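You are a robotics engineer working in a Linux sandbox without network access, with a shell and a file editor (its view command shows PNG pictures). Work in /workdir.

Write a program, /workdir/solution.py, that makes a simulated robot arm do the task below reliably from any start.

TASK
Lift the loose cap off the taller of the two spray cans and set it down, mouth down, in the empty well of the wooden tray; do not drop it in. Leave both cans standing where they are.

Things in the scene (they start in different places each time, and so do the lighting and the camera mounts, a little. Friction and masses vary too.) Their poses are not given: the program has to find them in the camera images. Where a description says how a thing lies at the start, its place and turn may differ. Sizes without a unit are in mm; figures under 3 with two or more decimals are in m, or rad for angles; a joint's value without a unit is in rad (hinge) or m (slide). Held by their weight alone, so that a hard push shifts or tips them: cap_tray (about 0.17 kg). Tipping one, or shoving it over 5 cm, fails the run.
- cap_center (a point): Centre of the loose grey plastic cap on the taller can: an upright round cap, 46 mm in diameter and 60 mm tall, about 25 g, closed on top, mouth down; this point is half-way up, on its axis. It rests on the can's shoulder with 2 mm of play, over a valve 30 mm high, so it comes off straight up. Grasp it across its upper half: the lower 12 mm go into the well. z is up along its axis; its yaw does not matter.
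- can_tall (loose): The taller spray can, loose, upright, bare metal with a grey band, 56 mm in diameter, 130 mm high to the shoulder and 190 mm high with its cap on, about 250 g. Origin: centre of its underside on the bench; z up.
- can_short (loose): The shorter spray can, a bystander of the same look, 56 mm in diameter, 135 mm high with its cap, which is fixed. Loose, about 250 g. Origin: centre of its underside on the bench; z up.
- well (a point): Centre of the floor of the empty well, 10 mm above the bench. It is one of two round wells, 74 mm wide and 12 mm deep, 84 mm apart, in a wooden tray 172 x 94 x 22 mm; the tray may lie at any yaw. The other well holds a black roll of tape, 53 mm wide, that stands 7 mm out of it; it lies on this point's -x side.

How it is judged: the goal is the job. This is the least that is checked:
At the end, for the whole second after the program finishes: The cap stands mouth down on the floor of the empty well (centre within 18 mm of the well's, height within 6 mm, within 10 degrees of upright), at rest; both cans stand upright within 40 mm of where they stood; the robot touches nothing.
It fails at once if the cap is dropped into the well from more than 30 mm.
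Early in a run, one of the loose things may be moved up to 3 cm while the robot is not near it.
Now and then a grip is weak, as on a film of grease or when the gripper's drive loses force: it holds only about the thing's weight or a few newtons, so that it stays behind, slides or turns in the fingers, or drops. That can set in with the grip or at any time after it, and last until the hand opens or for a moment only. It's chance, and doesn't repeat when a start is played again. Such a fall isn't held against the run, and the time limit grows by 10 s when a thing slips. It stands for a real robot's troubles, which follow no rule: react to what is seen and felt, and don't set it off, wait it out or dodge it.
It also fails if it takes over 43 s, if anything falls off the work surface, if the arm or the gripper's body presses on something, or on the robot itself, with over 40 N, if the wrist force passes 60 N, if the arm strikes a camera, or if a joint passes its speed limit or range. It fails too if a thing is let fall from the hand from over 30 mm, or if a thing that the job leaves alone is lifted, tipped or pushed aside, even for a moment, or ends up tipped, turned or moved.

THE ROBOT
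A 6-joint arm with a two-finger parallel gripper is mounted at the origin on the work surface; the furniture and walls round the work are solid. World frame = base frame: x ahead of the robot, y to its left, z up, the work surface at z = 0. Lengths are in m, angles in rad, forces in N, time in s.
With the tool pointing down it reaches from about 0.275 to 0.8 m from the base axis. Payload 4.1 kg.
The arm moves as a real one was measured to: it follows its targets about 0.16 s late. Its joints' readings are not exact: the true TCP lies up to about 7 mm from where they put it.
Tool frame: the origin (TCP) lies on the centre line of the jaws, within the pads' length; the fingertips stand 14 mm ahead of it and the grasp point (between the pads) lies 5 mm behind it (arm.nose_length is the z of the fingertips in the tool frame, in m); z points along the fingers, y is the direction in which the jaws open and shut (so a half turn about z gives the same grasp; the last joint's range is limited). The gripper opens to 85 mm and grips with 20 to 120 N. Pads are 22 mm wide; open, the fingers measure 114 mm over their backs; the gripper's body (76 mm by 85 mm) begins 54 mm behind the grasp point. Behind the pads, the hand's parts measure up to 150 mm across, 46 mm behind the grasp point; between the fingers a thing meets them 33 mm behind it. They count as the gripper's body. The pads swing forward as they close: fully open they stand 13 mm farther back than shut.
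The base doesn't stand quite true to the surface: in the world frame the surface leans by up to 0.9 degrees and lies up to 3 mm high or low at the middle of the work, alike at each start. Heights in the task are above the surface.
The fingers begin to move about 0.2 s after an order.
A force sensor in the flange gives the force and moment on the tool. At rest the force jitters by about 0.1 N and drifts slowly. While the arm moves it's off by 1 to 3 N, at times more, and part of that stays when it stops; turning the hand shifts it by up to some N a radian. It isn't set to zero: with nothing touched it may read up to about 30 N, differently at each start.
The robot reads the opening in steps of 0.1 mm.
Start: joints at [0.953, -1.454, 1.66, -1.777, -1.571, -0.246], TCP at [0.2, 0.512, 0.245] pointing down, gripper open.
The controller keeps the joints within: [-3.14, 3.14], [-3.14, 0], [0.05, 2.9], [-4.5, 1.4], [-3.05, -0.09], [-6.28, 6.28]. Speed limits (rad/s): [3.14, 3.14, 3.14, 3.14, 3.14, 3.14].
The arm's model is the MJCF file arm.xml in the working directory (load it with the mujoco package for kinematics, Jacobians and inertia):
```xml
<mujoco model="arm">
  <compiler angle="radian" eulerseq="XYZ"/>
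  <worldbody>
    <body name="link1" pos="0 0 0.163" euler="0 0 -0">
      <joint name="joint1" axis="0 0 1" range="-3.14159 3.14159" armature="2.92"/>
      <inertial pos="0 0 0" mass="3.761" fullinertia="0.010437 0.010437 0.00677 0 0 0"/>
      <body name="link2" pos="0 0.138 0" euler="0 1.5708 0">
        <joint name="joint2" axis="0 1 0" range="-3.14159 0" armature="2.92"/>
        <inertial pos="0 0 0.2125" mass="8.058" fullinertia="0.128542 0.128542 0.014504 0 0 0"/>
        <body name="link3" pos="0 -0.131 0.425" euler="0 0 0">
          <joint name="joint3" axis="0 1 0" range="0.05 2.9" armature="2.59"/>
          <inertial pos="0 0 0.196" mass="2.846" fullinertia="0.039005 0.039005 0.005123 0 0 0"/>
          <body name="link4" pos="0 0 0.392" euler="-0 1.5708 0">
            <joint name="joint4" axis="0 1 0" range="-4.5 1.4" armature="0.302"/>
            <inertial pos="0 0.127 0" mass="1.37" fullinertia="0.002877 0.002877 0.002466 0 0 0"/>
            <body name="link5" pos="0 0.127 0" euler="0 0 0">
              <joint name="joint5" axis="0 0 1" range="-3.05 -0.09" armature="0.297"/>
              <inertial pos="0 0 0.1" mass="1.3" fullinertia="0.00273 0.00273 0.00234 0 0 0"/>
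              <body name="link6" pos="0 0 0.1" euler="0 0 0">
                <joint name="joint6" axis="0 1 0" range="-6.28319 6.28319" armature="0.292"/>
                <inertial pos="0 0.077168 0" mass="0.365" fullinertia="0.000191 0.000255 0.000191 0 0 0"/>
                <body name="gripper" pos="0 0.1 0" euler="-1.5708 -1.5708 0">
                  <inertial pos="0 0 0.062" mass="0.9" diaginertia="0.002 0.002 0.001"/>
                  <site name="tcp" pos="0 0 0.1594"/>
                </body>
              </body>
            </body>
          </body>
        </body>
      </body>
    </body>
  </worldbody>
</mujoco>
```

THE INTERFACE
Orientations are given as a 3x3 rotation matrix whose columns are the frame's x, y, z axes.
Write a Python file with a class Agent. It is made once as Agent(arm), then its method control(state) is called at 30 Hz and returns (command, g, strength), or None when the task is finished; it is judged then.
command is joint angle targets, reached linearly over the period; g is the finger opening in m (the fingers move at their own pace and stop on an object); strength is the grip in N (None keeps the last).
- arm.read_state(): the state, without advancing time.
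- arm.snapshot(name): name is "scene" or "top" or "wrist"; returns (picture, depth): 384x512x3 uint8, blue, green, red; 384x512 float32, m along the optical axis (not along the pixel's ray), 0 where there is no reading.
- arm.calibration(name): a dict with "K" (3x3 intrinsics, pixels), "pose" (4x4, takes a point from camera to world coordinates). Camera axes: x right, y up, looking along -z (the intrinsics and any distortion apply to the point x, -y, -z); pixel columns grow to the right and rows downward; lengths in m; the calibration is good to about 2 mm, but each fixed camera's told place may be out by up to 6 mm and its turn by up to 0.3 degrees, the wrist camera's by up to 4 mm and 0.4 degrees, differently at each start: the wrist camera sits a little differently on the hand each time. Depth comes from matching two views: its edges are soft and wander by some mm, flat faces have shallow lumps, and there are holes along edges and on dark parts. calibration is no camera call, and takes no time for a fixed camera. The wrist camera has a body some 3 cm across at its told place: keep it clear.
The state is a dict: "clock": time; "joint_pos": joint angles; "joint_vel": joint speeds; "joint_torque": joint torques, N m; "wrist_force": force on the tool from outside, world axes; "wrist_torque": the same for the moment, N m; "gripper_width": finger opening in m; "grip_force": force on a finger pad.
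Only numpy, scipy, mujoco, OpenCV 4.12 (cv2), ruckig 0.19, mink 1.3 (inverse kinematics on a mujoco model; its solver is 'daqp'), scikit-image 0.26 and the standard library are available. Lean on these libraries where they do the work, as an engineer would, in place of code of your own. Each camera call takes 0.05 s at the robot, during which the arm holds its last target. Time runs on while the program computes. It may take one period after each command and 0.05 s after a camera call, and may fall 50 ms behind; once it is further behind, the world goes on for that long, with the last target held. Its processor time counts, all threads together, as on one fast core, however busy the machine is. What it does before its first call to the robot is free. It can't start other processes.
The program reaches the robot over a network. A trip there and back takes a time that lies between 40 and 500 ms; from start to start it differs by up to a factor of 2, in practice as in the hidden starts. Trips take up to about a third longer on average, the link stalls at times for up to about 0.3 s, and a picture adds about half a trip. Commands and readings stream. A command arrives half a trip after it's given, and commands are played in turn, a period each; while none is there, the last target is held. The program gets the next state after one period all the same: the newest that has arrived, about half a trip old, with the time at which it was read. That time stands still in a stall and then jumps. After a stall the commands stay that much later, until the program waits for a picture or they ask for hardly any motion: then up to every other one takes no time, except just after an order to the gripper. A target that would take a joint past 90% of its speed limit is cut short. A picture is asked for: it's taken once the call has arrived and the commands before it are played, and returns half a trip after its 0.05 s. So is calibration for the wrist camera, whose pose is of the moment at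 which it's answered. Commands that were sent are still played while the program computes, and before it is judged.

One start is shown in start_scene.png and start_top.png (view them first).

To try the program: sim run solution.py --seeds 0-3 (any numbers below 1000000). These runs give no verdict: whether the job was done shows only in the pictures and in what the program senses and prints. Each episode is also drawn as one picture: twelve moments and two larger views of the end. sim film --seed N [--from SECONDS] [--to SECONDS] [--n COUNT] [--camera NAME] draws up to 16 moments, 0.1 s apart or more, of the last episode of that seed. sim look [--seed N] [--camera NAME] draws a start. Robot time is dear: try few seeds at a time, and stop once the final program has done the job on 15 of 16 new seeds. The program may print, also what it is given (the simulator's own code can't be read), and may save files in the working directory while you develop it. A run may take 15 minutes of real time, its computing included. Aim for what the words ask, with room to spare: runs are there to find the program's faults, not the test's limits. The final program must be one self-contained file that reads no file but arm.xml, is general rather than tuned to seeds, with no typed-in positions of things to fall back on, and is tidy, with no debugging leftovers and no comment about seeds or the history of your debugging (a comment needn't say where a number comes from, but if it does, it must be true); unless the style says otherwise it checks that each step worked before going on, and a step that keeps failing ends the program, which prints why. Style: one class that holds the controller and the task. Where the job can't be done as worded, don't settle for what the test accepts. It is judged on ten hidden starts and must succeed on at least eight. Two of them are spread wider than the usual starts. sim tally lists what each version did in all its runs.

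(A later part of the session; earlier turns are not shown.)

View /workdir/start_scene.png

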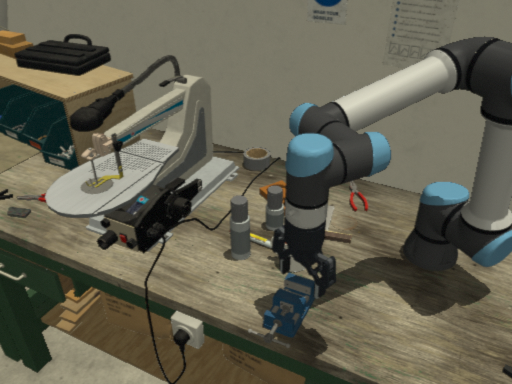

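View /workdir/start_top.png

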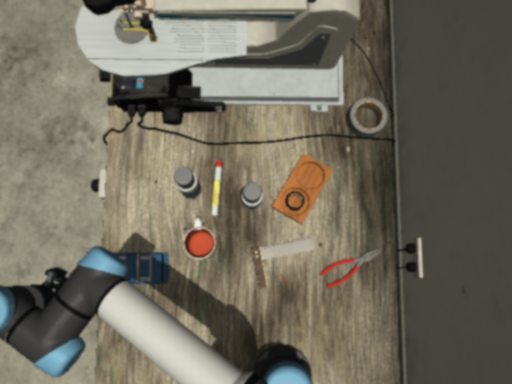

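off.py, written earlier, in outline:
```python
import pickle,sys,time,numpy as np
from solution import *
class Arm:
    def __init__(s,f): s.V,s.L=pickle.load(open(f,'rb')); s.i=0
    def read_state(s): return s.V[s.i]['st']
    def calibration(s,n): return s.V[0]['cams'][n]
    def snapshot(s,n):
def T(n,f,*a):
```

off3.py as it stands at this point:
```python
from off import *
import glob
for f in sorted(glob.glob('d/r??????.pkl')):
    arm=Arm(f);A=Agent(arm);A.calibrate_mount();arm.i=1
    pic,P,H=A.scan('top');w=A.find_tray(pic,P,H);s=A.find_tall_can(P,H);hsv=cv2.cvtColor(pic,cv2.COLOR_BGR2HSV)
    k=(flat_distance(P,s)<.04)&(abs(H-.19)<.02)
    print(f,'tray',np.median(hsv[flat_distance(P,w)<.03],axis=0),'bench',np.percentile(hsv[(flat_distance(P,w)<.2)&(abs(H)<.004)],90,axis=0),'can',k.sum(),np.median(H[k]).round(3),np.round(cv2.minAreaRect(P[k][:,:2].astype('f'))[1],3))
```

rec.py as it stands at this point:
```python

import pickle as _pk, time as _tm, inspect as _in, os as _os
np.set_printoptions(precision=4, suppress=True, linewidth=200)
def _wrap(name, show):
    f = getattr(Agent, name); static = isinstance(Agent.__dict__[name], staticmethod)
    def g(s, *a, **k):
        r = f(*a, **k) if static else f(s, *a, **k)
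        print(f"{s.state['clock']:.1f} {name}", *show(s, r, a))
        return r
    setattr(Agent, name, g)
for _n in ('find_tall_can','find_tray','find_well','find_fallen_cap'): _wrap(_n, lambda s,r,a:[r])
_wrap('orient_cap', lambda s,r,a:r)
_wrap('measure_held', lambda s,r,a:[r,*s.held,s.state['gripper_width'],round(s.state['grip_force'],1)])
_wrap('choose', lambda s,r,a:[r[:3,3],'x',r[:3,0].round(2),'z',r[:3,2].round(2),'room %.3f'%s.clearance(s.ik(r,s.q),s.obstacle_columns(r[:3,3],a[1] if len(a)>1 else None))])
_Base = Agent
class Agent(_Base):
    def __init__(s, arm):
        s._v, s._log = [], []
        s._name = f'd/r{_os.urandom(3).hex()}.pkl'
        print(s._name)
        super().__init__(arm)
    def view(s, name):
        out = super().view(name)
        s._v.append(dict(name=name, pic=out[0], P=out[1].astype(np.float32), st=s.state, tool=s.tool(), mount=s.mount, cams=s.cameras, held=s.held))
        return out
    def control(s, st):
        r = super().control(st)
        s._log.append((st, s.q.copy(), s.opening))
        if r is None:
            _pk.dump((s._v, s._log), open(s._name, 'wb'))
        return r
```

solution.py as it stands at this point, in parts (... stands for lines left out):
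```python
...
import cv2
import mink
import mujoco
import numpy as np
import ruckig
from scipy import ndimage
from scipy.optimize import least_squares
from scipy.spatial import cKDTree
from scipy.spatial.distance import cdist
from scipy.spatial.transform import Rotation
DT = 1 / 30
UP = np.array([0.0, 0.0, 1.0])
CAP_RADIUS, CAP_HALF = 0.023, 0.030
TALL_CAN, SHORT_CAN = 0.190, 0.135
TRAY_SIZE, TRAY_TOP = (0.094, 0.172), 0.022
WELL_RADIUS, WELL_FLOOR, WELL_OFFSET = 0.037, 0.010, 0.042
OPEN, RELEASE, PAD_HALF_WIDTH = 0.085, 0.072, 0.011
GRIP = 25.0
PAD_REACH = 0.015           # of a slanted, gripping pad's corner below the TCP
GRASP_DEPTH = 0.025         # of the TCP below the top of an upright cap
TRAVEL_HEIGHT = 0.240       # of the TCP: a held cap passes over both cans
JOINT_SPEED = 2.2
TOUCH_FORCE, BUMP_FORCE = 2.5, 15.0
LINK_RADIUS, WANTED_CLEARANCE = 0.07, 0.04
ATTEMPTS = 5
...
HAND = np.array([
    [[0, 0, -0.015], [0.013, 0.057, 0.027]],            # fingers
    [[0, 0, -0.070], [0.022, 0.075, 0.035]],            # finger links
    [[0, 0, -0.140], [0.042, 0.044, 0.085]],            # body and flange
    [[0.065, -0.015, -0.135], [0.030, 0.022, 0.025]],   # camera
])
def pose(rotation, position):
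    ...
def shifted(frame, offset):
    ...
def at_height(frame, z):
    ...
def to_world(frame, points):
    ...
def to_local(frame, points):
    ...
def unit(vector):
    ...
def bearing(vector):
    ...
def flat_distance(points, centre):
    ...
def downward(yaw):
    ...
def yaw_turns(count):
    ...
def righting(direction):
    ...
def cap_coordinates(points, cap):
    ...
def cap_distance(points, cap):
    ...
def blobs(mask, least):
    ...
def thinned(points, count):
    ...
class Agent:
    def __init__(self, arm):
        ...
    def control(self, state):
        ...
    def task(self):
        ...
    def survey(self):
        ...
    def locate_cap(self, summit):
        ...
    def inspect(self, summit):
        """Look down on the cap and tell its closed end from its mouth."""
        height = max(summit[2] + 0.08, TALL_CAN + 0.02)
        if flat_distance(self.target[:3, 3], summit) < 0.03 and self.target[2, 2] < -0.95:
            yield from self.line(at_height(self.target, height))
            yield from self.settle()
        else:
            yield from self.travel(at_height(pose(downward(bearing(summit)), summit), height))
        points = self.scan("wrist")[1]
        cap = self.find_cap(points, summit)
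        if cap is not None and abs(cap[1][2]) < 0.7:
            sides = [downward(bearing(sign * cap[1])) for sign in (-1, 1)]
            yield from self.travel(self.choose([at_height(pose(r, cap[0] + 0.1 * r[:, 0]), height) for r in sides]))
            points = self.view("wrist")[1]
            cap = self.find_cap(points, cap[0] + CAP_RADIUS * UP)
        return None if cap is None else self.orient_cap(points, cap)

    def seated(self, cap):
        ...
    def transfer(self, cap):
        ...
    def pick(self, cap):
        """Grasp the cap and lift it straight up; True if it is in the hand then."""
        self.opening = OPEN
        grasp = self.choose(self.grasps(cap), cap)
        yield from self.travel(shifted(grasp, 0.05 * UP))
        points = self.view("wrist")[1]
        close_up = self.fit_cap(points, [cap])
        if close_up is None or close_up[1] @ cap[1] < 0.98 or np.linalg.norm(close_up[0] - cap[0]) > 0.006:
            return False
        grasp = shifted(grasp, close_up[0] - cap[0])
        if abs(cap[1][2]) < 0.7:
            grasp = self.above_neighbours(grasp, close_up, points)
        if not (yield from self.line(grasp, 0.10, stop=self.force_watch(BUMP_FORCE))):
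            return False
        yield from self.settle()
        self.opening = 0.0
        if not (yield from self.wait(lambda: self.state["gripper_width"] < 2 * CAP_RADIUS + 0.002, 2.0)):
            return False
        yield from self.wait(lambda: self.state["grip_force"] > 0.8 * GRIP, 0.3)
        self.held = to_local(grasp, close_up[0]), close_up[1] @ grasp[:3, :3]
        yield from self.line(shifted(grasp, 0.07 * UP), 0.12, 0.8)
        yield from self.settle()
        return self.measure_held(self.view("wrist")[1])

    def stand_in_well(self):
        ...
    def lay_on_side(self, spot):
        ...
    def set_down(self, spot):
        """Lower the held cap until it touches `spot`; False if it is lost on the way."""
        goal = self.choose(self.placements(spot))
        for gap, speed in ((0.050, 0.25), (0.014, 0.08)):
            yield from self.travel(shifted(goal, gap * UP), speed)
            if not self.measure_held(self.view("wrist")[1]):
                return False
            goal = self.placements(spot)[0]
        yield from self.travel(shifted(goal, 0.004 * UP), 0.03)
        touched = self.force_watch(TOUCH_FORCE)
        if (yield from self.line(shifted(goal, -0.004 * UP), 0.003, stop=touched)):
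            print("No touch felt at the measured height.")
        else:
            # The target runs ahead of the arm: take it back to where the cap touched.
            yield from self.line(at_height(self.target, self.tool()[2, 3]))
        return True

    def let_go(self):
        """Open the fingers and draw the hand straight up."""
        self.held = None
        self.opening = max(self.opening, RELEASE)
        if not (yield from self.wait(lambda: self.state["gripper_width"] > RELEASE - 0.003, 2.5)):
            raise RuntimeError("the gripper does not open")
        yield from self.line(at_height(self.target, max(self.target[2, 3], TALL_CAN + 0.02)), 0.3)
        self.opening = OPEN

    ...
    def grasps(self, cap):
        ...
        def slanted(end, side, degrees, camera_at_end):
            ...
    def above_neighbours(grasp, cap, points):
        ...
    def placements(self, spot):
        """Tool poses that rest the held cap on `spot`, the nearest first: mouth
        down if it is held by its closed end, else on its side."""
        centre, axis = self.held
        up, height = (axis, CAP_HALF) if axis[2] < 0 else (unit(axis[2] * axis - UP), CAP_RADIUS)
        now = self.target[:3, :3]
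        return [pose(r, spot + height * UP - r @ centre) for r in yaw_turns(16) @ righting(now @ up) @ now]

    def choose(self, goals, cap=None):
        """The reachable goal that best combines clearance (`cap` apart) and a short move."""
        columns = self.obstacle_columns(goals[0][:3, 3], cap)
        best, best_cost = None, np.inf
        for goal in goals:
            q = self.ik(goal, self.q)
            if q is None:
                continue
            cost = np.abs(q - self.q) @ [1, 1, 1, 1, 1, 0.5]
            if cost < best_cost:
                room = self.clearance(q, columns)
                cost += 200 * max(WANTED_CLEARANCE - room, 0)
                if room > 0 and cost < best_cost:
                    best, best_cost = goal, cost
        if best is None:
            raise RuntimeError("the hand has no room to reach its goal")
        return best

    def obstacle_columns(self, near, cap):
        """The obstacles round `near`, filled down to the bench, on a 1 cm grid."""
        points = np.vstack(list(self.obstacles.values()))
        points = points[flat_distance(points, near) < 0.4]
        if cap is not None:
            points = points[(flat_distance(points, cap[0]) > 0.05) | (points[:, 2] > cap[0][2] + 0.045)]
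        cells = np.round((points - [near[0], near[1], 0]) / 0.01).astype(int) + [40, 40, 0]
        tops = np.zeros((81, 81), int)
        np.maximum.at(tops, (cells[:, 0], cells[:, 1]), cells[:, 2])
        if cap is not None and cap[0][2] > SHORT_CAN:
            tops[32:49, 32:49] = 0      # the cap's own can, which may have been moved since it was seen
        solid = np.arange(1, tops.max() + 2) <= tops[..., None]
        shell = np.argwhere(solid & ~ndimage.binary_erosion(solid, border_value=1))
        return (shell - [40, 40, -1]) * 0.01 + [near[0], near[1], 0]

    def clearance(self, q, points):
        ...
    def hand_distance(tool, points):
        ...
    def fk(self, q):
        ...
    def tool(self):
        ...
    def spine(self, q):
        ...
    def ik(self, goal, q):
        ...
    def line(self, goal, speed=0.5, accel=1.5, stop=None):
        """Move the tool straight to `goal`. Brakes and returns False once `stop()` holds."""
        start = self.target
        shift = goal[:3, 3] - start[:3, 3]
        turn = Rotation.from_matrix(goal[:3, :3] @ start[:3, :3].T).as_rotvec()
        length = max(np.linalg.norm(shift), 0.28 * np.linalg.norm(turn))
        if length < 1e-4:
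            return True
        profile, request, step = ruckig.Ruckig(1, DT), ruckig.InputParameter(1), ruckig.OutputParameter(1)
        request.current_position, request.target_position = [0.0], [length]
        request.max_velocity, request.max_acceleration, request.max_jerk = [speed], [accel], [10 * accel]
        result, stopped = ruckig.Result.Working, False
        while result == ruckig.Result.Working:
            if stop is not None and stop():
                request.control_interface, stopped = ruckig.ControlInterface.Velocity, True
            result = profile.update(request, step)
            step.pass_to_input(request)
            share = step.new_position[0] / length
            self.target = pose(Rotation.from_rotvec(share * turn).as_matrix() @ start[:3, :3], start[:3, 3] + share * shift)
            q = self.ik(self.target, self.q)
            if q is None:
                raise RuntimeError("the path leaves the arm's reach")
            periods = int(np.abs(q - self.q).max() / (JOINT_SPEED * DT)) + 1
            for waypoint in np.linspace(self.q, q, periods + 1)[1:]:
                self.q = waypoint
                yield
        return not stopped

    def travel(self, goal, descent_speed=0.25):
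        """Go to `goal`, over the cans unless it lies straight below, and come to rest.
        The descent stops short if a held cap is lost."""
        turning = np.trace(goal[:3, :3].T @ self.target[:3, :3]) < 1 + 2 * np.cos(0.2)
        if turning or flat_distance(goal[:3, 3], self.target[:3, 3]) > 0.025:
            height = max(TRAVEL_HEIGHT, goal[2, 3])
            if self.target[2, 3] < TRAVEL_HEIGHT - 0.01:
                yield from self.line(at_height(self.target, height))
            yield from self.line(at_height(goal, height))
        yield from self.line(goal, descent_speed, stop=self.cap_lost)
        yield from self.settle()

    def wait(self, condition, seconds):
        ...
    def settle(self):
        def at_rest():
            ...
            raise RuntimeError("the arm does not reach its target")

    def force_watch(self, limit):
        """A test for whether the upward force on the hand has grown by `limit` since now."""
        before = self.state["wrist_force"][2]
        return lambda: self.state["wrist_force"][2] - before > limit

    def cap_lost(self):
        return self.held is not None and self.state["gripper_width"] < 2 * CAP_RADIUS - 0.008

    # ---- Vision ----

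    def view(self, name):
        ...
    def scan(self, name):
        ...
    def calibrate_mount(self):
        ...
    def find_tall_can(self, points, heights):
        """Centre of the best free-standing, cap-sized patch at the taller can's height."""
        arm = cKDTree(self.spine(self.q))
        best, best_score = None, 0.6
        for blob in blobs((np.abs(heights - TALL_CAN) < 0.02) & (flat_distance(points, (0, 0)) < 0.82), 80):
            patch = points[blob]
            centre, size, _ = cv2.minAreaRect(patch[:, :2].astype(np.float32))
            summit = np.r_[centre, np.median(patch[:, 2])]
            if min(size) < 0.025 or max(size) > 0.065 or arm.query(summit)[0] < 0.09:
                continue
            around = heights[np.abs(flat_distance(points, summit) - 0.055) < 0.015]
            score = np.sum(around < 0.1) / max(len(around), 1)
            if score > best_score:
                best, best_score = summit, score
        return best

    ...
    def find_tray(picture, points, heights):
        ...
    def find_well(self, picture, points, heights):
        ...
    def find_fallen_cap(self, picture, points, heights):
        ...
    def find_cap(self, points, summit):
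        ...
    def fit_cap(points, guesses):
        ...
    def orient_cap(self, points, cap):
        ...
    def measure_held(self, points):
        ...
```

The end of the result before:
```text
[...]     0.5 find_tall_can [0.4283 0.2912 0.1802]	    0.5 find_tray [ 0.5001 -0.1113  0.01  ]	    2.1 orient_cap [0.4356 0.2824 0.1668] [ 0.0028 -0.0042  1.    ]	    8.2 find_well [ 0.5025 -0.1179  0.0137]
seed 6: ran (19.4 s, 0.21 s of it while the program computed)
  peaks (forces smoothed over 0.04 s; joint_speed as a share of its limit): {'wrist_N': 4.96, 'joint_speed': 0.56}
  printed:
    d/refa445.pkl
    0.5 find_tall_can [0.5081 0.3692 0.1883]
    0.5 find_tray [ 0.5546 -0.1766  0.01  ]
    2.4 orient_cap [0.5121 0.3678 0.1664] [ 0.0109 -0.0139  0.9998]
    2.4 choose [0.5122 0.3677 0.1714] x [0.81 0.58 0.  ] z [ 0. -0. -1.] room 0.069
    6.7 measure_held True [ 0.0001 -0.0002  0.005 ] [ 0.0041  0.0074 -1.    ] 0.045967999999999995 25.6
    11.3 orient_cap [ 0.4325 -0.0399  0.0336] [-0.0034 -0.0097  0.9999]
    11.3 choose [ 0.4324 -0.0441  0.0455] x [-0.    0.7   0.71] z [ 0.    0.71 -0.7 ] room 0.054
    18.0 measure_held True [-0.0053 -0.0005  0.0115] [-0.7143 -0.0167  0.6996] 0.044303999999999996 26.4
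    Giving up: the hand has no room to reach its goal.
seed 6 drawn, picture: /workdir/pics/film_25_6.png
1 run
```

```bash
cd /workdir; head -8 ed.py > ed4.py; cat >> ed4.py <<'E'
rep('''        grasp = self.choose(self.grasps(cap), cap)
''','''        if cap[0][2] > SHORT_CAN:       # on its can the cap is above all its neighbours
            grasp = self.grasps(cap)[0]
        else:
            self.unmark(cap)
            grasp = self.choose(self.grasps(cap))
''')
rep("True if it is in the hand then.","True if it is firmly in the hand then.")
rep('''        yield from self.line(shifted(grasp, 0.07 * UP), 0.12, 0.8)
        yield from self.settle()
        return self.measure_held(self.view("wrist")[1])
''','''        return (yield from self.lift(close_up))

    def lift(self, cap):
        """Raise the gripped cap. If the grip fades or the cap slides, put it back and return False."""
        firm = yield from self.line(shifted(self.target, 0.07 * UP), 0.12, 0.8, stop=self.grip_weak)
        yield from self.settle()
        if not self.measure_held(self.view("wrist")[1]):
            return False
        moved = to_world(self.target, self.held[0] - CAP_HALF * self.held[1]) - (cap[0] - CAP_HALF * cap[1])
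        if firm and not self.grip_weak() and moved[2] > 0.06:
            return True
        yield from self.line(shifted(self.target, 0.003 * UP - moved), 0.08)
        yield from self.settle()
        return False
''')
rep('''    def choose(self, goals, cap=None):
        """The reachable goal that best combines clearance (`cap` apart) and a short move."""
        columns = self.obstacle_columns(goals[0][:3, 3], cap)''','''    def choose(self, goals):
        """The reachable goal that best combines clearance and a short move."""
        columns = self.obstacle_columns(goals[0][:3, 3])''')
rep('''    def obstacle_columns(self, near, cap):''','''    def unmark(self, cap):
        """Take the cap out of the obstacles."""
        for name, points in self.obstacles.items():
            self.obstacles[name] = points[(flat_distance(points, cap[0]) > 0.05) | (points[:, 2] > cap[0][2] + 0.045)]

    def obstacle_columns(self, near):''')
between('        if cap is not None:\n            points = points[','        cells =','')
between('        if cap is not None and cap[0][2] > SHORT_CAN:','        solid = np.arange','')
rep('''    def cap_lost(self):''','''    def grip_weak(self):
        return self.state["grip_force"] < 0.3 * GRIP

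    def cap_lost(self):''')
rep('< 0.82), 80)','< 0.82), 60)');rep('min(size) < 0.025','min(size) < 0.018')
open('solution.py','w').write(s)
E
python3 ed4.py; sed -i 's/,a\[1\] if len(a)>1 else None//' rec.py
cat > off4.py <<'E'
from off import *
import glob
for f in sorted(glob.glob('d/r??????.pkl')):
    arm=Arm(f);A=Agent(arm);o=[]
    for i,v in enumerate(arm.V):
        if v['name']=='top': arm.i=i;o.append(A.find_tall_can(*A.scan('top')[1:]))
    print(f,o)
E
OMP_NUM_THREADS=1 python3 off4.py; cat solution.py rec.py flip.py > devflip.py; sim run devflip.py --seeds 6
```

```text
d/r0f8325.pkl [array([ 0.5459, -0.05  ,  0.1904])]
d/r250d71.pkl [array([0.5395, 0.2896, 0.1865])]
d/r3a497a.pkl [array([0.4283, 0.2912, 0.1802])]
d/r3fa532.pkl [array([0.5568, 0.006 , 0.1872])]
d/r404c49.pkl [array([0.4123, 0.3576, 0.1891]), None, None, None, None]
d/r4b6341.pkl [array([ 0.5118, -0.0081,  0.1888])]
d/r5a4d49.pkl [array([0.3881, 0.2778, 0.1905]), None]
d/r66bfe9.pkl [array([0.5081, 0.3692, 0.1883]), None]
d/r682fe1.pkl [array([0.3622, 0.2638, 0.191 ])]
d/r75b812.pkl [array([0.4887, 0.1096, 0.1896]), None]
d/r91fdcc.pkl [array([0.5026, 0.0504, 0.186 ]), None]
d/rad1e2d.pkl [array([0.4557, 0.2499, 0.1975])]
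d/rb64a42.pkl [array([0.4466, 0.0845, 0.1872]), None]
d/re5b9ec.pkl [array([0.4684, 0.0105, 0.1964])]
d/refa445.pkl [array([0.5081, 0.3692, 0.1883])]
d/rf1b047.pkl [array([0.5038, 0.2889, 0.1821]), None, None, None, None]
seed 6: stopped at 29.91 s: the program stopped with an error, or used up its computing time (29.91 s, 0.07 s of it while the program computed)
  peaks (forces smoothed over 0.04 s; joint_speed as a share of its limit): {'wrist_N': 11.33, 'joint_speed': 0.65}
  printed:
    Traceback (most recent call last):
      File "/workdir/devflip.py", line 688, in control
        r = super().control(st)
      File "/workdir/devflip.py", line 141, in control
        next(self.steps)
        ~~~~^^^^^^^^^^^^
      File "/workdir/devflip.py", line 155, in task
        cap = yield from self.locate_cap(summit)
              ^^^^^^^^^^^^^^^^^^^^^^^^^^^^^^^^^^
      File "/workdir/devflip.py", line 177, in locate_cap
        cap = None if summit is None else (yield from self.inspect(summit))
                                           ^^^^^^^^^^^^^^^^^^^^^^^^^^^^^^^
      File "/workdir/devflip.py", line 192, in inspect
        yield from self.travel(at_height(pose(downward(bearing(summit)), summit), height))
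      File "/workdir/devflip.py", line 465, in travel
        yield from self.line(goal, descent_speed, stop=self.cap_lost)
      File "/workdir/devflip.py", line 443, in line
        result = profile.update(request, step)
    ruckig.RuckigError: 
    [ruckig] error in step 1, dof: 0 input: 
    inp.current_position = [0]
    inp.current_velocity = [0]
    inp.current_acceleration = [0]
    inp.target_position = [0.03000000000000003]
    inp.target_velocity = [0]
    inp.target_acceleration = [0]
    inp.max_velocity = [0.25]
    inp.max_acceleration = [1.5]
    inp.max_jerk = [15]
    inp.max_position = [inf]
    inp.min_position = [-inf]
    
    d/r60d5d0.pkl
    0.5 find_tall_can [0.5081 0.3692 0.1883]
    0.5 find_tray [ 0.5546 -0.1766  0.01  ]
    2.4 orient_cap [0.5121 0.3678 0.1664] [ 0.0109 -0.0139  0.9998]
    6.7 measure_held True [ 0.0003 -0.      0.005 ] [-0.0031  0.0061 -1.    ] 0.045967999999999995 25.6
    11.3 orient_cap [ 0.4323 -0.0407  0.0335] [0.0021 0.0015 1.    ]
    11.3 choose [ 0.4358 -0.0427  0.0455] x [ 0.61 -0.35 -0.71] z [-0.61  0.35 -0.71] room 0.035
    17.6 measure_held True [0.0057 0.0001 0.0116] [0.6992 0.005  0.7149] 0.045655999999999995 25.6
    17.6 choose [ 0.4428 -0.0469  0.0306] x [-0.6   0.35  0.71] z [-0.61  0.37 -0.7 ] room 0.039
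    22.2 measure_held True [ 0.0055 -0.      0.0115] [0.696  0.0025 0.718 ] 0.045655999999999995 25.6
    23.4 measure_held True [ 0.0055 -0.      0.0116] [ 0.7    -0.0004  0.7141] 0.045655999999999995 25.6
seed 6 drawn, picture: /workdir/pics/film_26_6.png
1 run
```

```bash
cd /workdir; head -8 ed.py > ed5.py; cat >> ed5.py <<'E'
rep('''            result = profile.update(request, step)
''','''            try:
                result = profile.update(request, step)
            except ruckig.RuckigError:      # it can fail right on the border between two kinds of profile
                request.max_jerk = [0.97 * request.max_jerk[0]]
                result = profile.update(request, step)
''')
rep('height = max(summit[2] + 0.08, TALL_CAN + 0.02)','height = max(summit[2] + 0.08, TRAVEL_HEIGHT)')
rep('max(self.target[2, 3], TALL_CAN + 0.02)), 0.3)','max(self.target[2, 3], TRAVEL_HEIGHT)))')
rep('cap[0] + 0.1 * r[:, 0]','cap[0] + 0.11 * r[:, 0]')
rep('descent_speed=0.25','descent_speed=0.35');rep('((0.050, 0.25)','((0.050, 0.35)')
open('solution.py','w').write(s)
E
python3 ed5.py; python3 - <<'E'
import ruckig,numpy as np,itertools
bad=bad2=0
for L in list(np.arange(1,400)*.001)+[0.24-0.21,0.03000000000000003]:
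  for v,a in ((.5,1.5),(.35,1.5),(.25,1.5),(.1,1.5),(.08,1.5),(.12,.8)):
   for stop in (999,0,2,7):
    p,r,s=ruckig.Ruckig(1,1/30),ruckig.InputParameter(1),ruckig.OutputParameter(1)
    r.current_position,r.target_position=[0.],[L];r.max_velocity,r.max_acceleration,r.max_jerk=[v],[a],[10*a]
    for i in itertools.count():
      if i>=stop:r.control_interface=ruckig.ControlInterface.Velocity
      try:x=p.update(r,s)
      except ruckig.RuckigError:
        bad+=1;r.max_jerk=[.97*r.max_jerk[0]]
        try:x=p.update(r,s)
        except ruckig.RuckigError:bad2+=1;break
      s.pass_to_input(r)
      if x!=ruckig.Result.Working:break
    assert s.new_position[0]<L+1e-6
print(bad,bad2)
E
cat solution.py rec.py flip.py > devflip.py; sim run devflip.py --seeds 6
```

```text
seed 6: stopped at 43.00 s: out of time (43.0 s, 0.29 s of it while the program computed)
  peaks (forces smoothed over 0.04 s; joint_speed as a share of its limit): {'wrist_N': 11.92, 'joint_speed': 0.67}
  printed:
    d/rd6f2fb.pkl
    0.5 find_tall_can [0.5081 0.3692 0.1883]
    0.5 find_tray [ 0.5546 -0.1766  0.01  ]
    2.4 orient_cap [0.5121 0.3678 0.1664] [ 0.0109 -0.0139  0.9998]
    6.7 measure_held True [ 0.0003 -0.      0.005 ] [-0.0031  0.0061 -1.    ] 0.045967999999999995 25.6
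    11.2 orient_cap [ 0.4326 -0.0401  0.0333] [ 0.0045 -0.0257  0.9997]
    11.2 choose [ 0.4346 -0.0438  0.0452] x [ 0.35 -0.59 -0.72] z [-0.36  0.63 -0.69] room 0.052
    17.5 measure_held True [0.0055 0.0005 0.0116] [0.7139 0.0135 0.7001] 0.045239999999999995 25.5
    17.5 choose [ 0.4381 -0.0508  0.0307] x [-0.36  0.62  0.7 ] z [-0.34  0.61 -0.71] room 0.039
    22.0 measure_held True [0.0054 0.0002 0.0115] [0.716  0.0074 0.6981] 0.045239999999999995 25.5
    23.2 measure_held True [0.0054 0.0002 0.0116] [0.7173 0.0093 0.6967] 0.045239999999999995 25.5
    29.5 choose [ 0.4807 -0.1359  0.24  ] x [ 0.48 -0.88 -0.  ] z [-0. -0. -1.] room 0.090
    31.2 orient_cap [ 0.4298 -0.039   0.0259] [ 0.4868 -0.8734  0.0119]
    31.2 choose [ 0.4356 -0.0495  0.03  ] x [ 0.42 -0.75 -0.52] z [-0.25  0.45 -0.85] room 0.049
    36.6 measure_held True [-0.0081 -0.      0.0096] [ 0.8629  0.0069 -0.5052] 0.045655999999999995 25.6
    36.6 choose [ 0.5519 -0.1799  0.0518] x [0.31 0.4  0.86] z [ 0.54  0.67 -0.51] room 0.043
    39.0 find_well [ 0.5489 -0.1786  0.0117]
    39.0 measure_held True [-0.0081 -0.0002  0.0097] [ 0.8624  0.0028 -0.5063] 0.045655999999999995 25.6
    39.0 choose [ 0.5463 -0.182   0.0535] x [0.33 0.39 0.86] z [ 0.56  0.66 -0.51] room 0.040
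    42.0 measure_held True [-0.0082 -0.0002  0.0096] [ 0.8628  0.0103 -0.5054] 0.045655999999999995 25.6
seed 6 drawn, picture: /workdir/pics/film_27_6.png
1 run
Traceback (most recent call last):
  File "<stdin>", line 1, in <module>
ImportError: libstdc++.so.6: cannot open shared object file: No such file or directory
```

```bash
cd /workdir; sed -i 's/0.28 \* np.linalg.norm(turn)/0.24 * np.linalg.norm(turn)/' solution.py; python3 - <<'E'
from solution import *
import itertools
bad=bad2=0
for L in list(np.arange(1,400)*.001)+[0.24-0.21,0.03000000000000003]:
  for v,a in ((.5,1.5),(.35,1.5),(.25,1.5),(.1,1.5),(.08,1.5),(.12,.8)):
   for stop in (999,0,2,7):
    p,r,s=ruckig.Ruckig(1,1/30),ruckig.InputParameter(1),ruckig.OutputParameter(1)
    r.current_position,r.target_position=[0.],[L];r.max_velocity,r.max_acceleration,r.max_jerk=[v],[a],[10*a]
    for i in itertools.count():
      if i>=stop:r.control_interface=ruckig.ControlInterface.Velocity
      try:x=p.update(r,s)
      except ruckig.RuckigError:
        bad+=1;r.max_jerk=[.97*r.max_jerk[0]]
        try:x=p.update(r,s)
        except ruckig.RuckigError:bad2+=1;break
      s.pass_to_input(r)
      if x!=ruckig.Result.Working:break
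    assert s.new_position[0]<L+1e-6
print(bad,bad2)
E
cat > weak.py <<'E'

_Rec = Agent
class Agent(_Rec):
    _n = 0
    def grip_weak(s):
        s._n += 1
        return s._n == 20 or super().grip_weak()
    def find_tall_can(s, *a): return super().find_tall_can(*a) + [0.022, -0.022, 0]
    def find_tray(s, *a): return super().find_tray(*a) + [-0.03, 0.0, 0]
E
cat solution.py rec.py weak.py > devweak.py; sim run devweak.py --seeds 18
```

```text
9 0
seed 18: ran (26.54 s, 0.2 s of it while the program computed)
  peaks (forces smoothed over 0.04 s; joint_speed as a share of its limit): {'wrist_N': 3.56, 'joint_speed': 0.38}
  printed:
    d/r102311.pkl
    0.5 find_tall_can [0.4626 0.0227 0.1765]
    0.5 find_tray [ 0.501  -0.1149  0.01  ]
    2.8 orient_cap [0.4609 0.0145 0.1649] [ 0.0004 -0.0138  0.9999]
    7.3 measure_held True [ 0.0003 -0.0001  0.0052] [ 0.0028  0.0038 -1.    ] 0.044719999999999996 25.6
    The grasp did not take.
    10.8 orient_cap [0.4608 0.0143 0.1649] [ 0.0014 -0.0141  0.9999]
    15.0 measure_held True [0.     0.0001 0.005 ] [ 0.0047 -0.0006 -1.    ] 0.044615999999999996 12.5
    15.0 choose [ 0.471  -0.1148  0.045 ] x [ 0.73 -0.68  0.  ] z [-0. -0. -1.] room 0.048
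    16.5 find_well [ 0.4955 -0.1228  0.0141]
    16.5 measure_held True [-0.     -0.      0.0051] [ 0.0053 -0.0015 -1.    ] 0.044615999999999996 12.5
    16.5 choose [ 0.4955 -0.1229  0.0492] x [ 0.73 -0.68  0.  ] z [-0. -0. -1.] room 0.053
    18.5 measure_held True [-0.     -0.0002  0.005 ] [ 0.0062  0.0019 -1.    ] 0.044615999999999996 12.5
    19.7 measure_held True [-0.0001 -0.0002  0.005 ] [ 0.0109 -0.0026 -0.9999] 0.044615999999999996 12.5
    No touch felt at the measured height.
    25.1 orient_cap [ 0.495  -0.1228  0.0442] [ 0.0116 -0.0106  0.9999]
    The cap stands mouth down in the well.
seed 18 drawn, picture: /workdir/pics/film_28_18.png
1 run
```

```bash
cd /workdir; sed -n 1,45p solution.py; sed -n 120,300p solution.py; sim run solution.py --seeds 100-107 | sed 's/(forces.*limit)//'
```

```text
"""Take the loose cap off the taller spray can and stand it in the tray's empty well.

The top camera finds things roughly; the wrist camera, calibrated on the finger
pads, measures them before each step. The task is a generator that yields once
per control period. A cap is a pair (centre, axis), the axis pointing from its
mouth to its closed end. Poses are 4x4 matrices.
"""
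import cv2
import mink
import mujoco
import numpy as np
import ruckig
from scipy import ndimage
from scipy.optimize import least_squares
from scipy.spatial import cKDTree
from scipy.spatial.distance import cdist
from scipy.spatial.transform import Rotation

DT = 1 / 30
UP = np.array([0.0, 0.0, 1.0])

CAP_RADIUS, CAP_HALF = 0.023, 0.030
TALL_CAN, SHORT_CAN = 0.190, 0.135
TRAY_SIZE, TRAY_TOP = (0.094, 0.172), 0.022
WELL_RADIUS, WELL_FLOOR, WELL_OFFSET = 0.037, 0.010, 0.042

OPEN, RELEASE, PAD_HALF_WIDTH = 0.085, 0.072, 0.011
GRIP = 25.0
PAD_REACH = 0.015           # of a slanted, gripping pad's corner below the TCP
GRASP_DEPTH = 0.025         # of the TCP below the top of an upright cap
TRAVEL_HEIGHT = 0.240       # of the TCP: a held cap passes over both cans
JOINT_SPEED = 2.2
TOUCH_FORCE, BUMP_FORCE = 2.5, 15.0
LINK_RADIUS, WANTED_CLEARANCE = 0.07, 0.04
ATTEMPTS = 5

# Boxes round the hand, as (centre, half size) in the tool frame.
HAND = np.array([
    [[0, 0, -0.015], [0.013, 0.057, 0.027]],            # fingers
    [[0, 0, -0.070], [0.022, 0.075, 0.035]],            # finger links
    [[0, 0, -0.140], [0.042, 0.044, 0.085]],            # body and flange
    [[0.065, -0.015, -0.135], [0.030, 0.022, 0.025]],   # camera
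])


class Agent:
    def __init__(self, arm):
        self.config = mink.Configuration(mujoco.MjModel.from_xml_path("arm.xml"))
        self.ik_task = mink.FrameTask("tcp", "site", position_cost=1.0, orientation_cost=0.3)
        self.ik_limits = [mink.ConfigurationLimit(self.config.model, min_distance_from_limits=0.1)]
        self.arm = arm
        self.state = arm.read_state()
        self.q = np.array(self.state["joint_pos"])
        self.home = self.target = self.fk(self.q)
        self.opening = OPEN
        self.cameras = {name: arm.calibration(name) for name in ("top", "wrist")}
        self.mount = np.linalg.inv(self.home) @ self.cameras["wrist"]["pose"]
        self.first_heights = None   # top view of the undisturbed bench
        self.obstacles = {}         # points on raised things, as each camera last saw them
        self.well = None            # centre of the empty well's floor
        self.held = None            # the gripped cap, in the tool frame
        self.steps = self.task()

    def control(self, state):
        self.state = state
        try:
            next(self.steps)
        except StopIteration:
            return None
        except RuntimeError as why:
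            print(f"Giving up: {why}.")
            return None
        return self.q.copy(), self.opening, GRIP

    # ---- The task ----

    def task(self):
        self.calibrate_mount()
        summit = yield from self.survey()
        for _ in range(ATTEMPTS):
            cap = yield from self.locate_cap(summit)
            if cap is not None and self.seated(cap):
                break
            summit = None if cap is None else (yield from self.transfer(cap))
        else:
            raise RuntimeError(f"the cap was not seen standing in the well after {ATTEMPTS} attempts")
        print("The cap stands mouth down in the well.")

    def survey(self):
        """Find the empty well; return the top of the taller can."""
        for _ in range(3):
            picture, points, heights = self.scan("top")
            summit, self.well = self.find_tall_can(points, heights), self.find_tray(picture, points, heights)
            if summit is not None and self.well is not None:
                self.first_heights = heights
                return summit
            self.home = pose(Rotation.from_rotvec(0.12 * UP).as_matrix(), 0.02 * UP) @ self.home
            yield from self.travel(self.home)
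        raise RuntimeError(f"the {'taller can' if summit is None else 'tray'} is not in the top view")

    def locate_cap(self, summit):
        """Measure the cap whose top is near `summit`; search the bench if it isn't there."""
        cap = None if summit is None else (yield from self.inspect(summit))
        if cap is None:
            yield from self.travel(self.home)
            summit = self.find_fallen_cap(*self.scan("top"))
            cap = None if summit is None else (yield from self.inspect(summit))
            print("The cap is not to be seen." if cap is None else "Found the cap again.")
        return cap

    def inspect(self, summit):
        """Look down on the cap and tell its closed end from its mouth."""
        height = max(summit[2] + 0.08, TRAVEL_HEIGHT)
        if flat_distance(self.target[:3, 3], summit) < 0.03 and self.target[2, 2] < -0.95:
            yield from self.line(at_height(self.target, height))
            yield from self.settle()
        else:
            yield from self.travel(at_height(pose(downward(bearing(summit)), summit), height))
        points = self.scan("wrist")[1]
        cap = self.find_cap(points, summit)
        if cap is not None and abs(cap[1][2]) < 0.7:
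            sides = [downward(bearing(sign * cap[1])) for sign in (-1, 1)]
            yield from self.travel(self.choose([at_height(pose(r, cap[0] + 0.11 * r[:, 0]), height) for r in sides]))
            points = self.view("wrist")[1]
            cap = self.find_cap(points, cap[0] + CAP_RADIUS * UP)
        return None if cap is None else self.orient_cap(points, cap)

    def seated(self, cap):
        centre, axis = cap
        return (axis[2] > np.cos(np.radians(6))
                and flat_distance(centre, self.well) < WELL_RADIUS - CAP_RADIUS + 0.002
                and abs(centre[2] - CAP_HALF - self.well[2]) < 0.005)

    def transfer(self, cap):
        """One pick and place. Returns where the cap's top should be now, None if unknown."""
        summit = cap[0] + (CAP_HALF if abs(cap[1][2]) > 0.7 else CAP_RADIUS) * UP
        if not (yield from self.pick(cap)):
            print("The grasp did not take.")
        else:
            if self.held[1][2] < 0:
                summit = yield from self.stand_in_well()
            else:
                summit = yield from self.lay_on_side(cap[0] - CAP_HALF * UP)
            if summit is None:
                print("The cap slipped out of the fingers.")
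        yield from self.let_go()
        return summit

    def pick(self, cap):
        """Grasp the cap and lift it straight up; True if it is firmly in the hand then."""
        self.opening = OPEN
        if cap[0][2] > SHORT_CAN:       # on its can the cap is above all its neighbours
            grasp = self.grasps(cap)[0]
        else:
            self.unmark(cap)
            grasp = self.choose(self.grasps(cap))
        yield from self.travel(shifted(grasp, 0.05 * UP))
        points = self.view("wrist")[1]
        close_up = self.fit_cap(points, [cap])
        if close_up is None or close_up[1] @ cap[1] < 0.98 or np.linalg.norm(close_up[0] - cap[0]) > 0.006:
            return False
        grasp = shifted(grasp, close_up[0] - cap[0])
        if abs(cap[1][2]) < 0.7:
            grasp = self.above_neighbours(grasp, close_up, points)
        if not (yield from self.line(grasp, 0.10, stop=self.force_watch(BUMP_FORCE))):
            return False
        yield from self.settle()
        self.opening = 0.0
        if not (yield from self.wait(lambda: self.state["gripper_width"] < 2 * CAP_RADIUS + 0.002, 2.0)):
            return False
        yield from self.wait(lambda: self.state["grip_force"] > 0.8 * GRIP, 0.3)
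        self.held = to_local(grasp, close_up[0]), close_up[1] @ grasp[:3, :3]
        return (yield from self.lift(close_up))

    def lift(self, cap):
        """Raise the gripped cap. If the grip fades or the cap slides, put it back and return False."""
        firm = yield from self.line(shifted(self.target, 0.07 * UP), 0.12, 0.8, stop=self.grip_weak)
        yield from self.settle()
        if not self.measure_held(self.view("wrist")[1]):
            return False
        moved = to_world(self.target, self.held[0] - CAP_HALF * self.held[1]) - (cap[0] - CAP_HALF * cap[1])
        if firm and not self.grip_weak() and moved[2] > 0.06:
            return True
        yield from self.line(shifted(self.target, 0.003 * UP - moved), 0.08)
        yield from self.settle()
        return False

    def stand_in_well(self):
        """Carry the cap to the tray, measure the well past it and set it down there."""
        for back in (0.05, 0.02, 0.08):
            stand = self.choose(self.placements(self.well))
            if stand[2, 2] > -0.95:     # a slanted hand would not see the well
                stand = pose(downward(bearing(self.well)), self.well)
            height = TRAVEL_HEIGHT + max(self.held[0][2] - (CAP_HALF - GRASP_DEPTH), 0)
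            yield from self.travel(at_height(shifted(stand, -back * stand[:3, 0]), height))
            picture, points, heights = self.scan("wrist")
            well = self.find_well(picture, points, heights)
            if well is not None:
                self.well = well
            if not self.measure_held(points):
                return None
            if well is not None:
                return well + 2 * CAP_HALF * UP if (yield from self.set_down(well)) else None
        raise RuntimeError("the wrist camera does not see the empty well")

    def lay_on_side(self, spot):
        """The first of the two quarter turns that right a cap standing mouth up."""
        return spot + 2 * CAP_RADIUS * UP if (yield from self.set_down(spot)) else None

    def set_down(self, spot):
        """Lower the held cap until it touches `spot`; False if it is lost on the way."""
        goal = self.choose(self.placements(spot))
        for gap, speed in ((0.050, 0.35), (0.014, 0.08)):
            yield from self.travel(shifted(goal, gap * UP), speed)
            if not self.measure_held(self.view("wrist")[1]):
                return False
            goal = self.placements(spot)[0]
        yield from self.travel(shifted(goal, 0.004 * UP), 0.03)
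        touched = self.force_watch(TOUCH_FORCE)
        if (yield from self.line(shifted(goal, -0.004 * UP), 0.003, stop=touched)):
            print("No touch felt at the measured height.")
        else:
            # The target runs ahead of the arm: take it back to where the cap touched.
            yield from self.line(at_height(self.target, self.tool()[2, 3]))
        return True

seed 100: ran (16.28 s, 0.07 s of it while the program computed)
  peaks : {'wrist_N': 8.48, 'joint_speed': 0.36}
  printed:
    The cap stands mouth down in the well.
seed 101: ran (24.22 s, 0.1 s of it while the program computed)
  peaks : {'wrist_N': 6.37, 'joint_speed': 0.34}
  printed:
    The grasp did not take.
    The cap stands mouth down in the well.
seed 102: ran (17.83 s, 0.07 s of it while the program computed)
  peaks : {'wrist_N': 14.13, 'joint_speed': 0.48}
  printed:
    The cap stands mouth down in the well.
seed 103: ran (16.56 s, 0.17 s of it while the program computed)
  peaks : {'wrist_N': 8.78, 'joint_speed': 0.37}
  printed:
    The cap stands mouth down in the well.
seed 104: ran (16.57 s, 0.15 s of it while the program computed)
  peaks : {'wrist_N': 7.49, 'joint_speed': 0.34}
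  printed:
    The cap stands mouth down in the well.
seed 105: ran (16.62 s, 0.07 s of it while the program computed)
  peaks : {'wrist_N': 10.97, 'joint_speed': 0.35}
  printed:
    The cap stands mouth down in the well.
seed 106: ran (17.4 s, 0.11 s of it while the program computed)
  peaks : {'wrist_N': 12.13, 'joint_speed': 0.39}
  printed:
    The cap stands mouth down in the well.
seed 107: ran (17.1 s, 0.1 s of it while the program computed)
  peaks : {'wrist_N': 7.73, 'joint_speed': 0.37}
  printed:
    The cap stands mouth down in the well.
seed 100 drawn, picture: /workdir/pics/film_36_100.png
seed 101 drawn, picture: /workdir/pics/film_36_101.png
seed 102 drawn, picture: /workdir/pics/film_36_102.png
seed 103 drawn, picture: /workdir/pics/film_36_103.png
seed 104 drawn, picture: /workdir/pics/film_36_104.png
seed 105 drawn, picture: /workdir/pics/film_36_105.png
seed 106 drawn, picture: /workdir/pics/film_36_106.png
seed 107 drawn, picture: /workdir/pics/film_36_107.png
8 run
```

```bash
cd /workdir; sim run solution.py --seeds 108-115 | sed 's/(forces.*limit)//' | grep -v drawn; python3 -c "
import cv2,glob,numpy as np
I=[cv2.resize(cv2.imread(glob.glob(f'pics/film_*_{s}.png')[0])[675:],(800,300),interpolation=cv2.INTER_AREA) for s in range(100,116)]
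for k in (0,1): cv2.imwrite(f'e{k}.png',np.vstack([np.hstack(I[i:i+2]) for i in range(8*k,8*k+8,2)]))"; sim tally
```

View /workdir/e0.png

View /workdir/e1.png

```text
seed 108: ran (16.8 s, 0.07 s of it while the program computed)
  peaks : {'wrist_N': 8.52, 'joint_speed': 0.34}
  printed:
    The cap stands mouth down in the well.
seed 109: ran (17.22 s, 0.1 s of it while the program computed)
  peaks : {'wrist_N': 10.31, 'joint_speed': 0.38}
  printed:
    The cap stands mouth down in the well.
seed 110: ran (16.62 s, 0.06 s of it while the program computed)
  peaks : {'wrist_N': 8.71, 'joint_speed': 0.38}
  printed:
    The cap stands mouth down in the well.
seed 111: ran (16.94 s, 0.12 s of it while the program computed)
  peaks : {'wrist_N': 8.14, 'joint_speed': 0.36}
  printed:
    The cap stands mouth down in the well.
seed 112: ran (16.52 s, 0.12 s of it while the program computed)
  peaks : {'wrist_N': 8.88, 'joint_speed': 0.37}
  printed:
    The cap stands mouth down in the well.
seed 113: ran (17.12 s, 0.12 s of it while the program computed)
  peaks : {'wrist_N': 9.49, 'joint_speed': 0.36}
  printed:
    The cap stands mouth down in the well.
seed 114: ran (16.78 s, 0.12 s of it while the program computed)
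  peaks : {'wrist_N': 9.71, 'joint_speed': 0.39}
  printed:
    The cap stands mouth down in the well.
seed 115: ran (16.46 s, 0.07 s of it while the program computed)
  peaks : {'wrist_N': 8.78, 'joint_speed': 0.38}
  printed:
    The cap stands mouth down in the well.
8 run
version 1, probe.py: 2 runs, on seeds 1-2; peak wrist force 0 N, highest fall 0 mm, largest shift of a thing to be left alone 0 mm
version 2, dev.py: 3 runs, on seeds 0-2; peak wrist force 44 N, highest fall 0 mm, largest shift of a thing to be left alone 0 mm
version 3, dev.py: 4 runs, on seeds 3-6; peak wrist force 12 N, highest fall 0 mm, largest shift of a thing to be left alone 0 mm
version 4, devdrop.py: 3 runs, on seeds 2-4; peak wrist force 4 N, highest fall 176 mm, largest shift of a thing to be left alone 3 mm
version 5, devdrop.py: 4 runs, on seeds 6-9; peak wrist force 10 N, highest fall 174 mm, largest shift of a thing to be left alone 231 mm
version 6, dev.py: 8 runs, on seeds 10-17; peak wrist force 11 N, highest fall 0 mm, largest shift of a thing to be left alone 0 mm
version 7, devflip.py: 1 runs, on seeds 6; peak wrist force 5 N, highest fall 2 mm, largest shift of a thing to be left alone 0 mm
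version 8, devflip.py: 1 runs, on seeds 6; peak wrist force 11 N, highest fall 2 mm, largest shift of a thing to be left alone 0 mm
version 9, devflip.py: 1 runs, on seeds 6; peak wrist force 12 N, highest fall 2 mm, largest shift of a thing to be left alone 0 mm
version 10, devweak.py: 1 runs, on seeds 18; peak wrist force 4 N, highest fall 0 mm, largest shift of a thing to be left alone 0 mm
version 11, solution.py as it stands: 16 runs, on seeds 100-115; peak wrist force 14 N, highest fall 0 mm, largest shift of a thing to be left alone 0 mm
```

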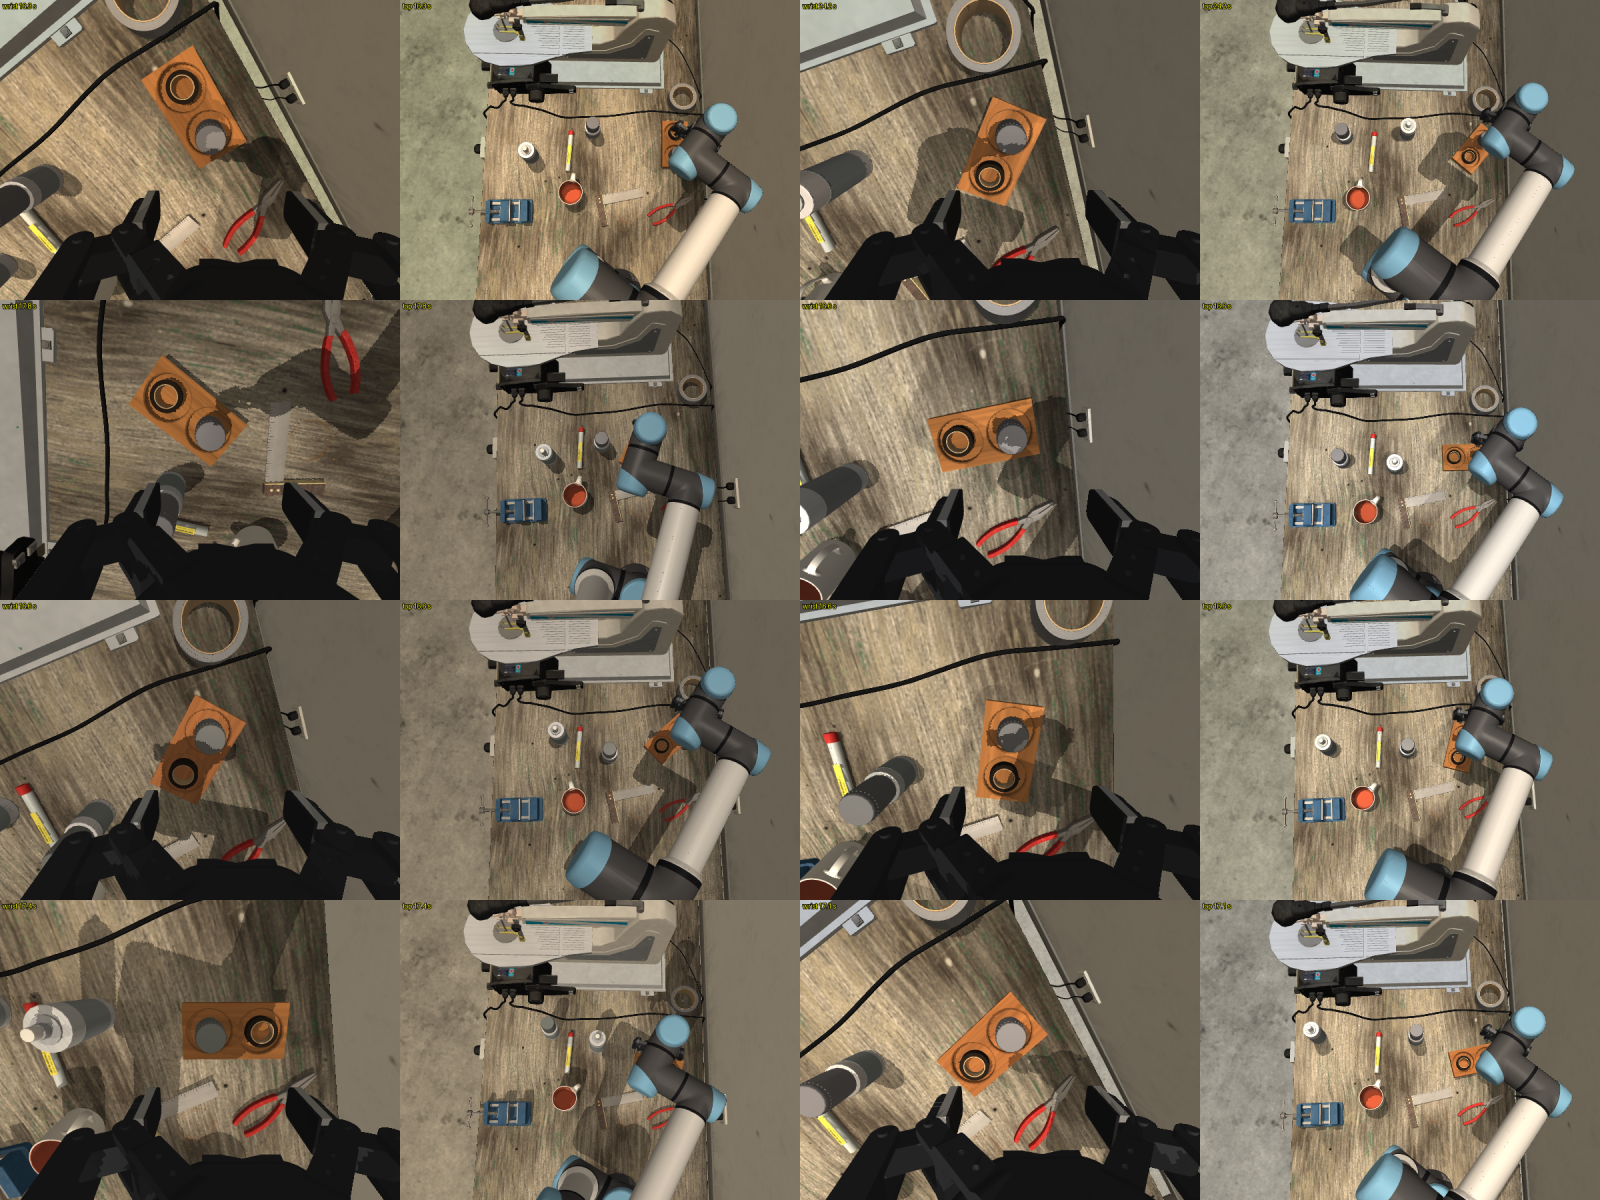

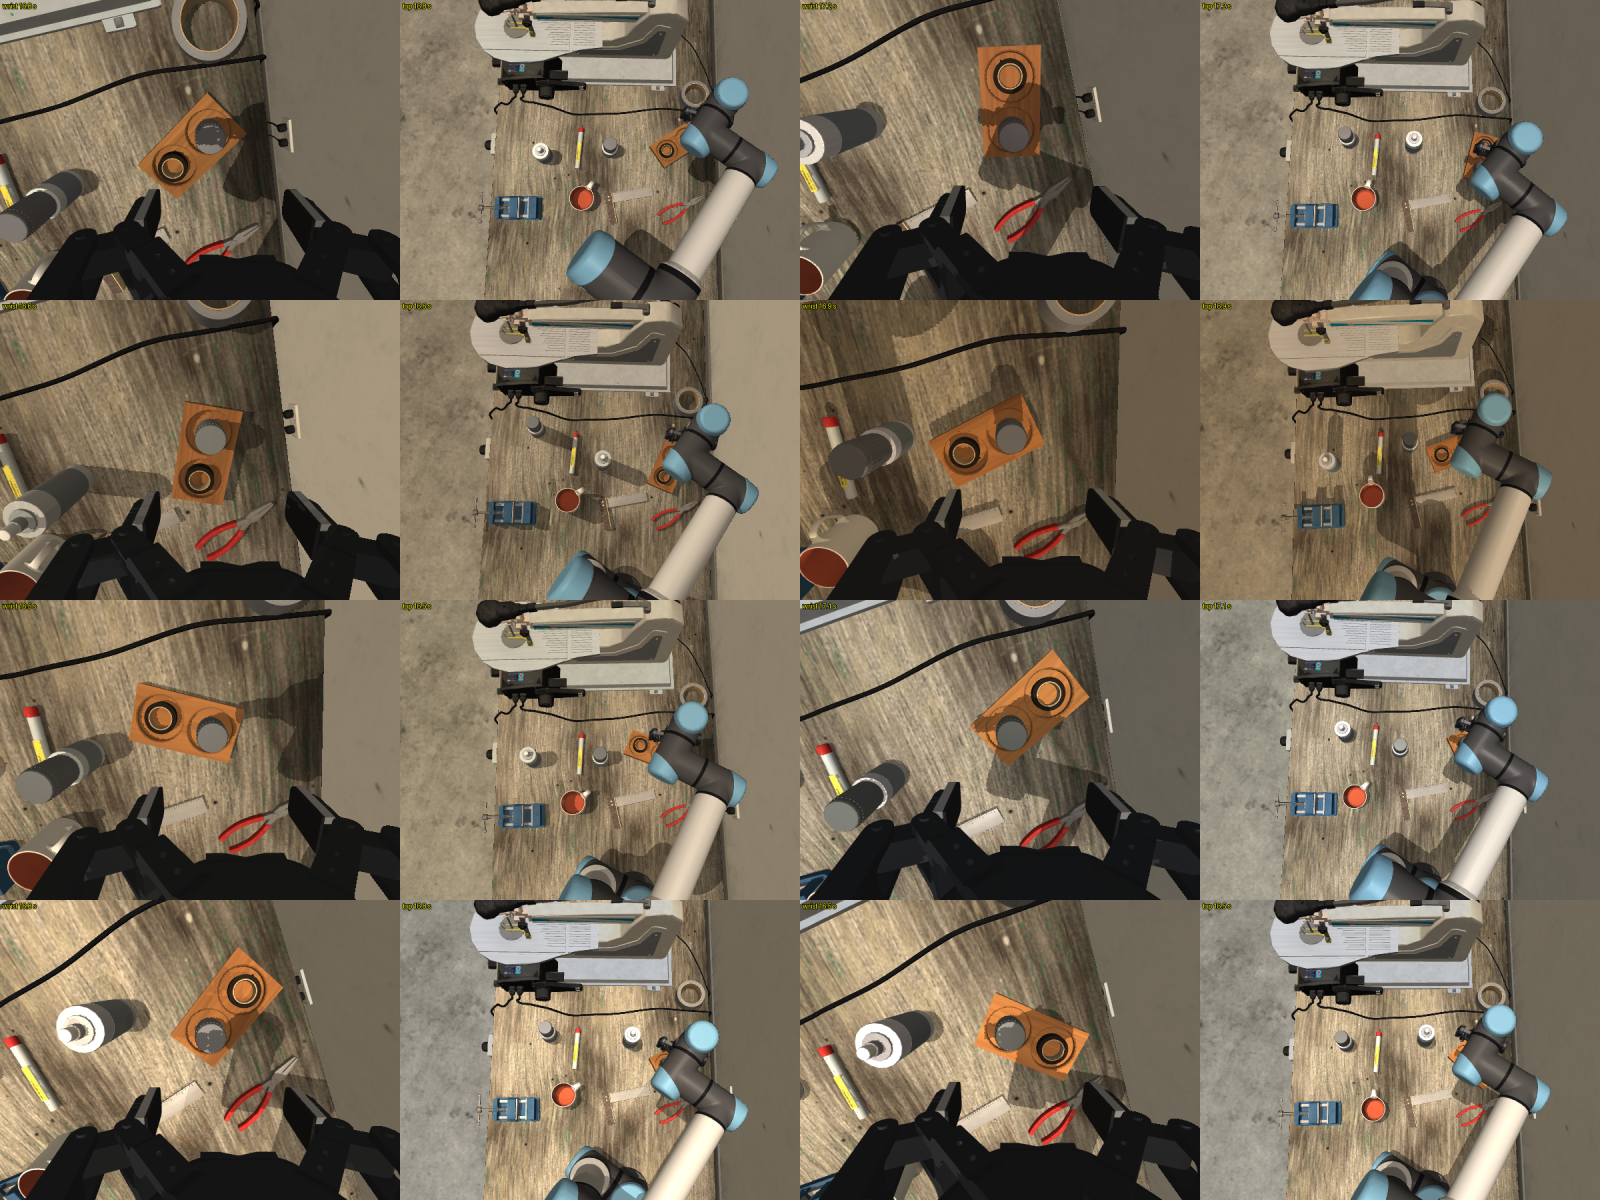

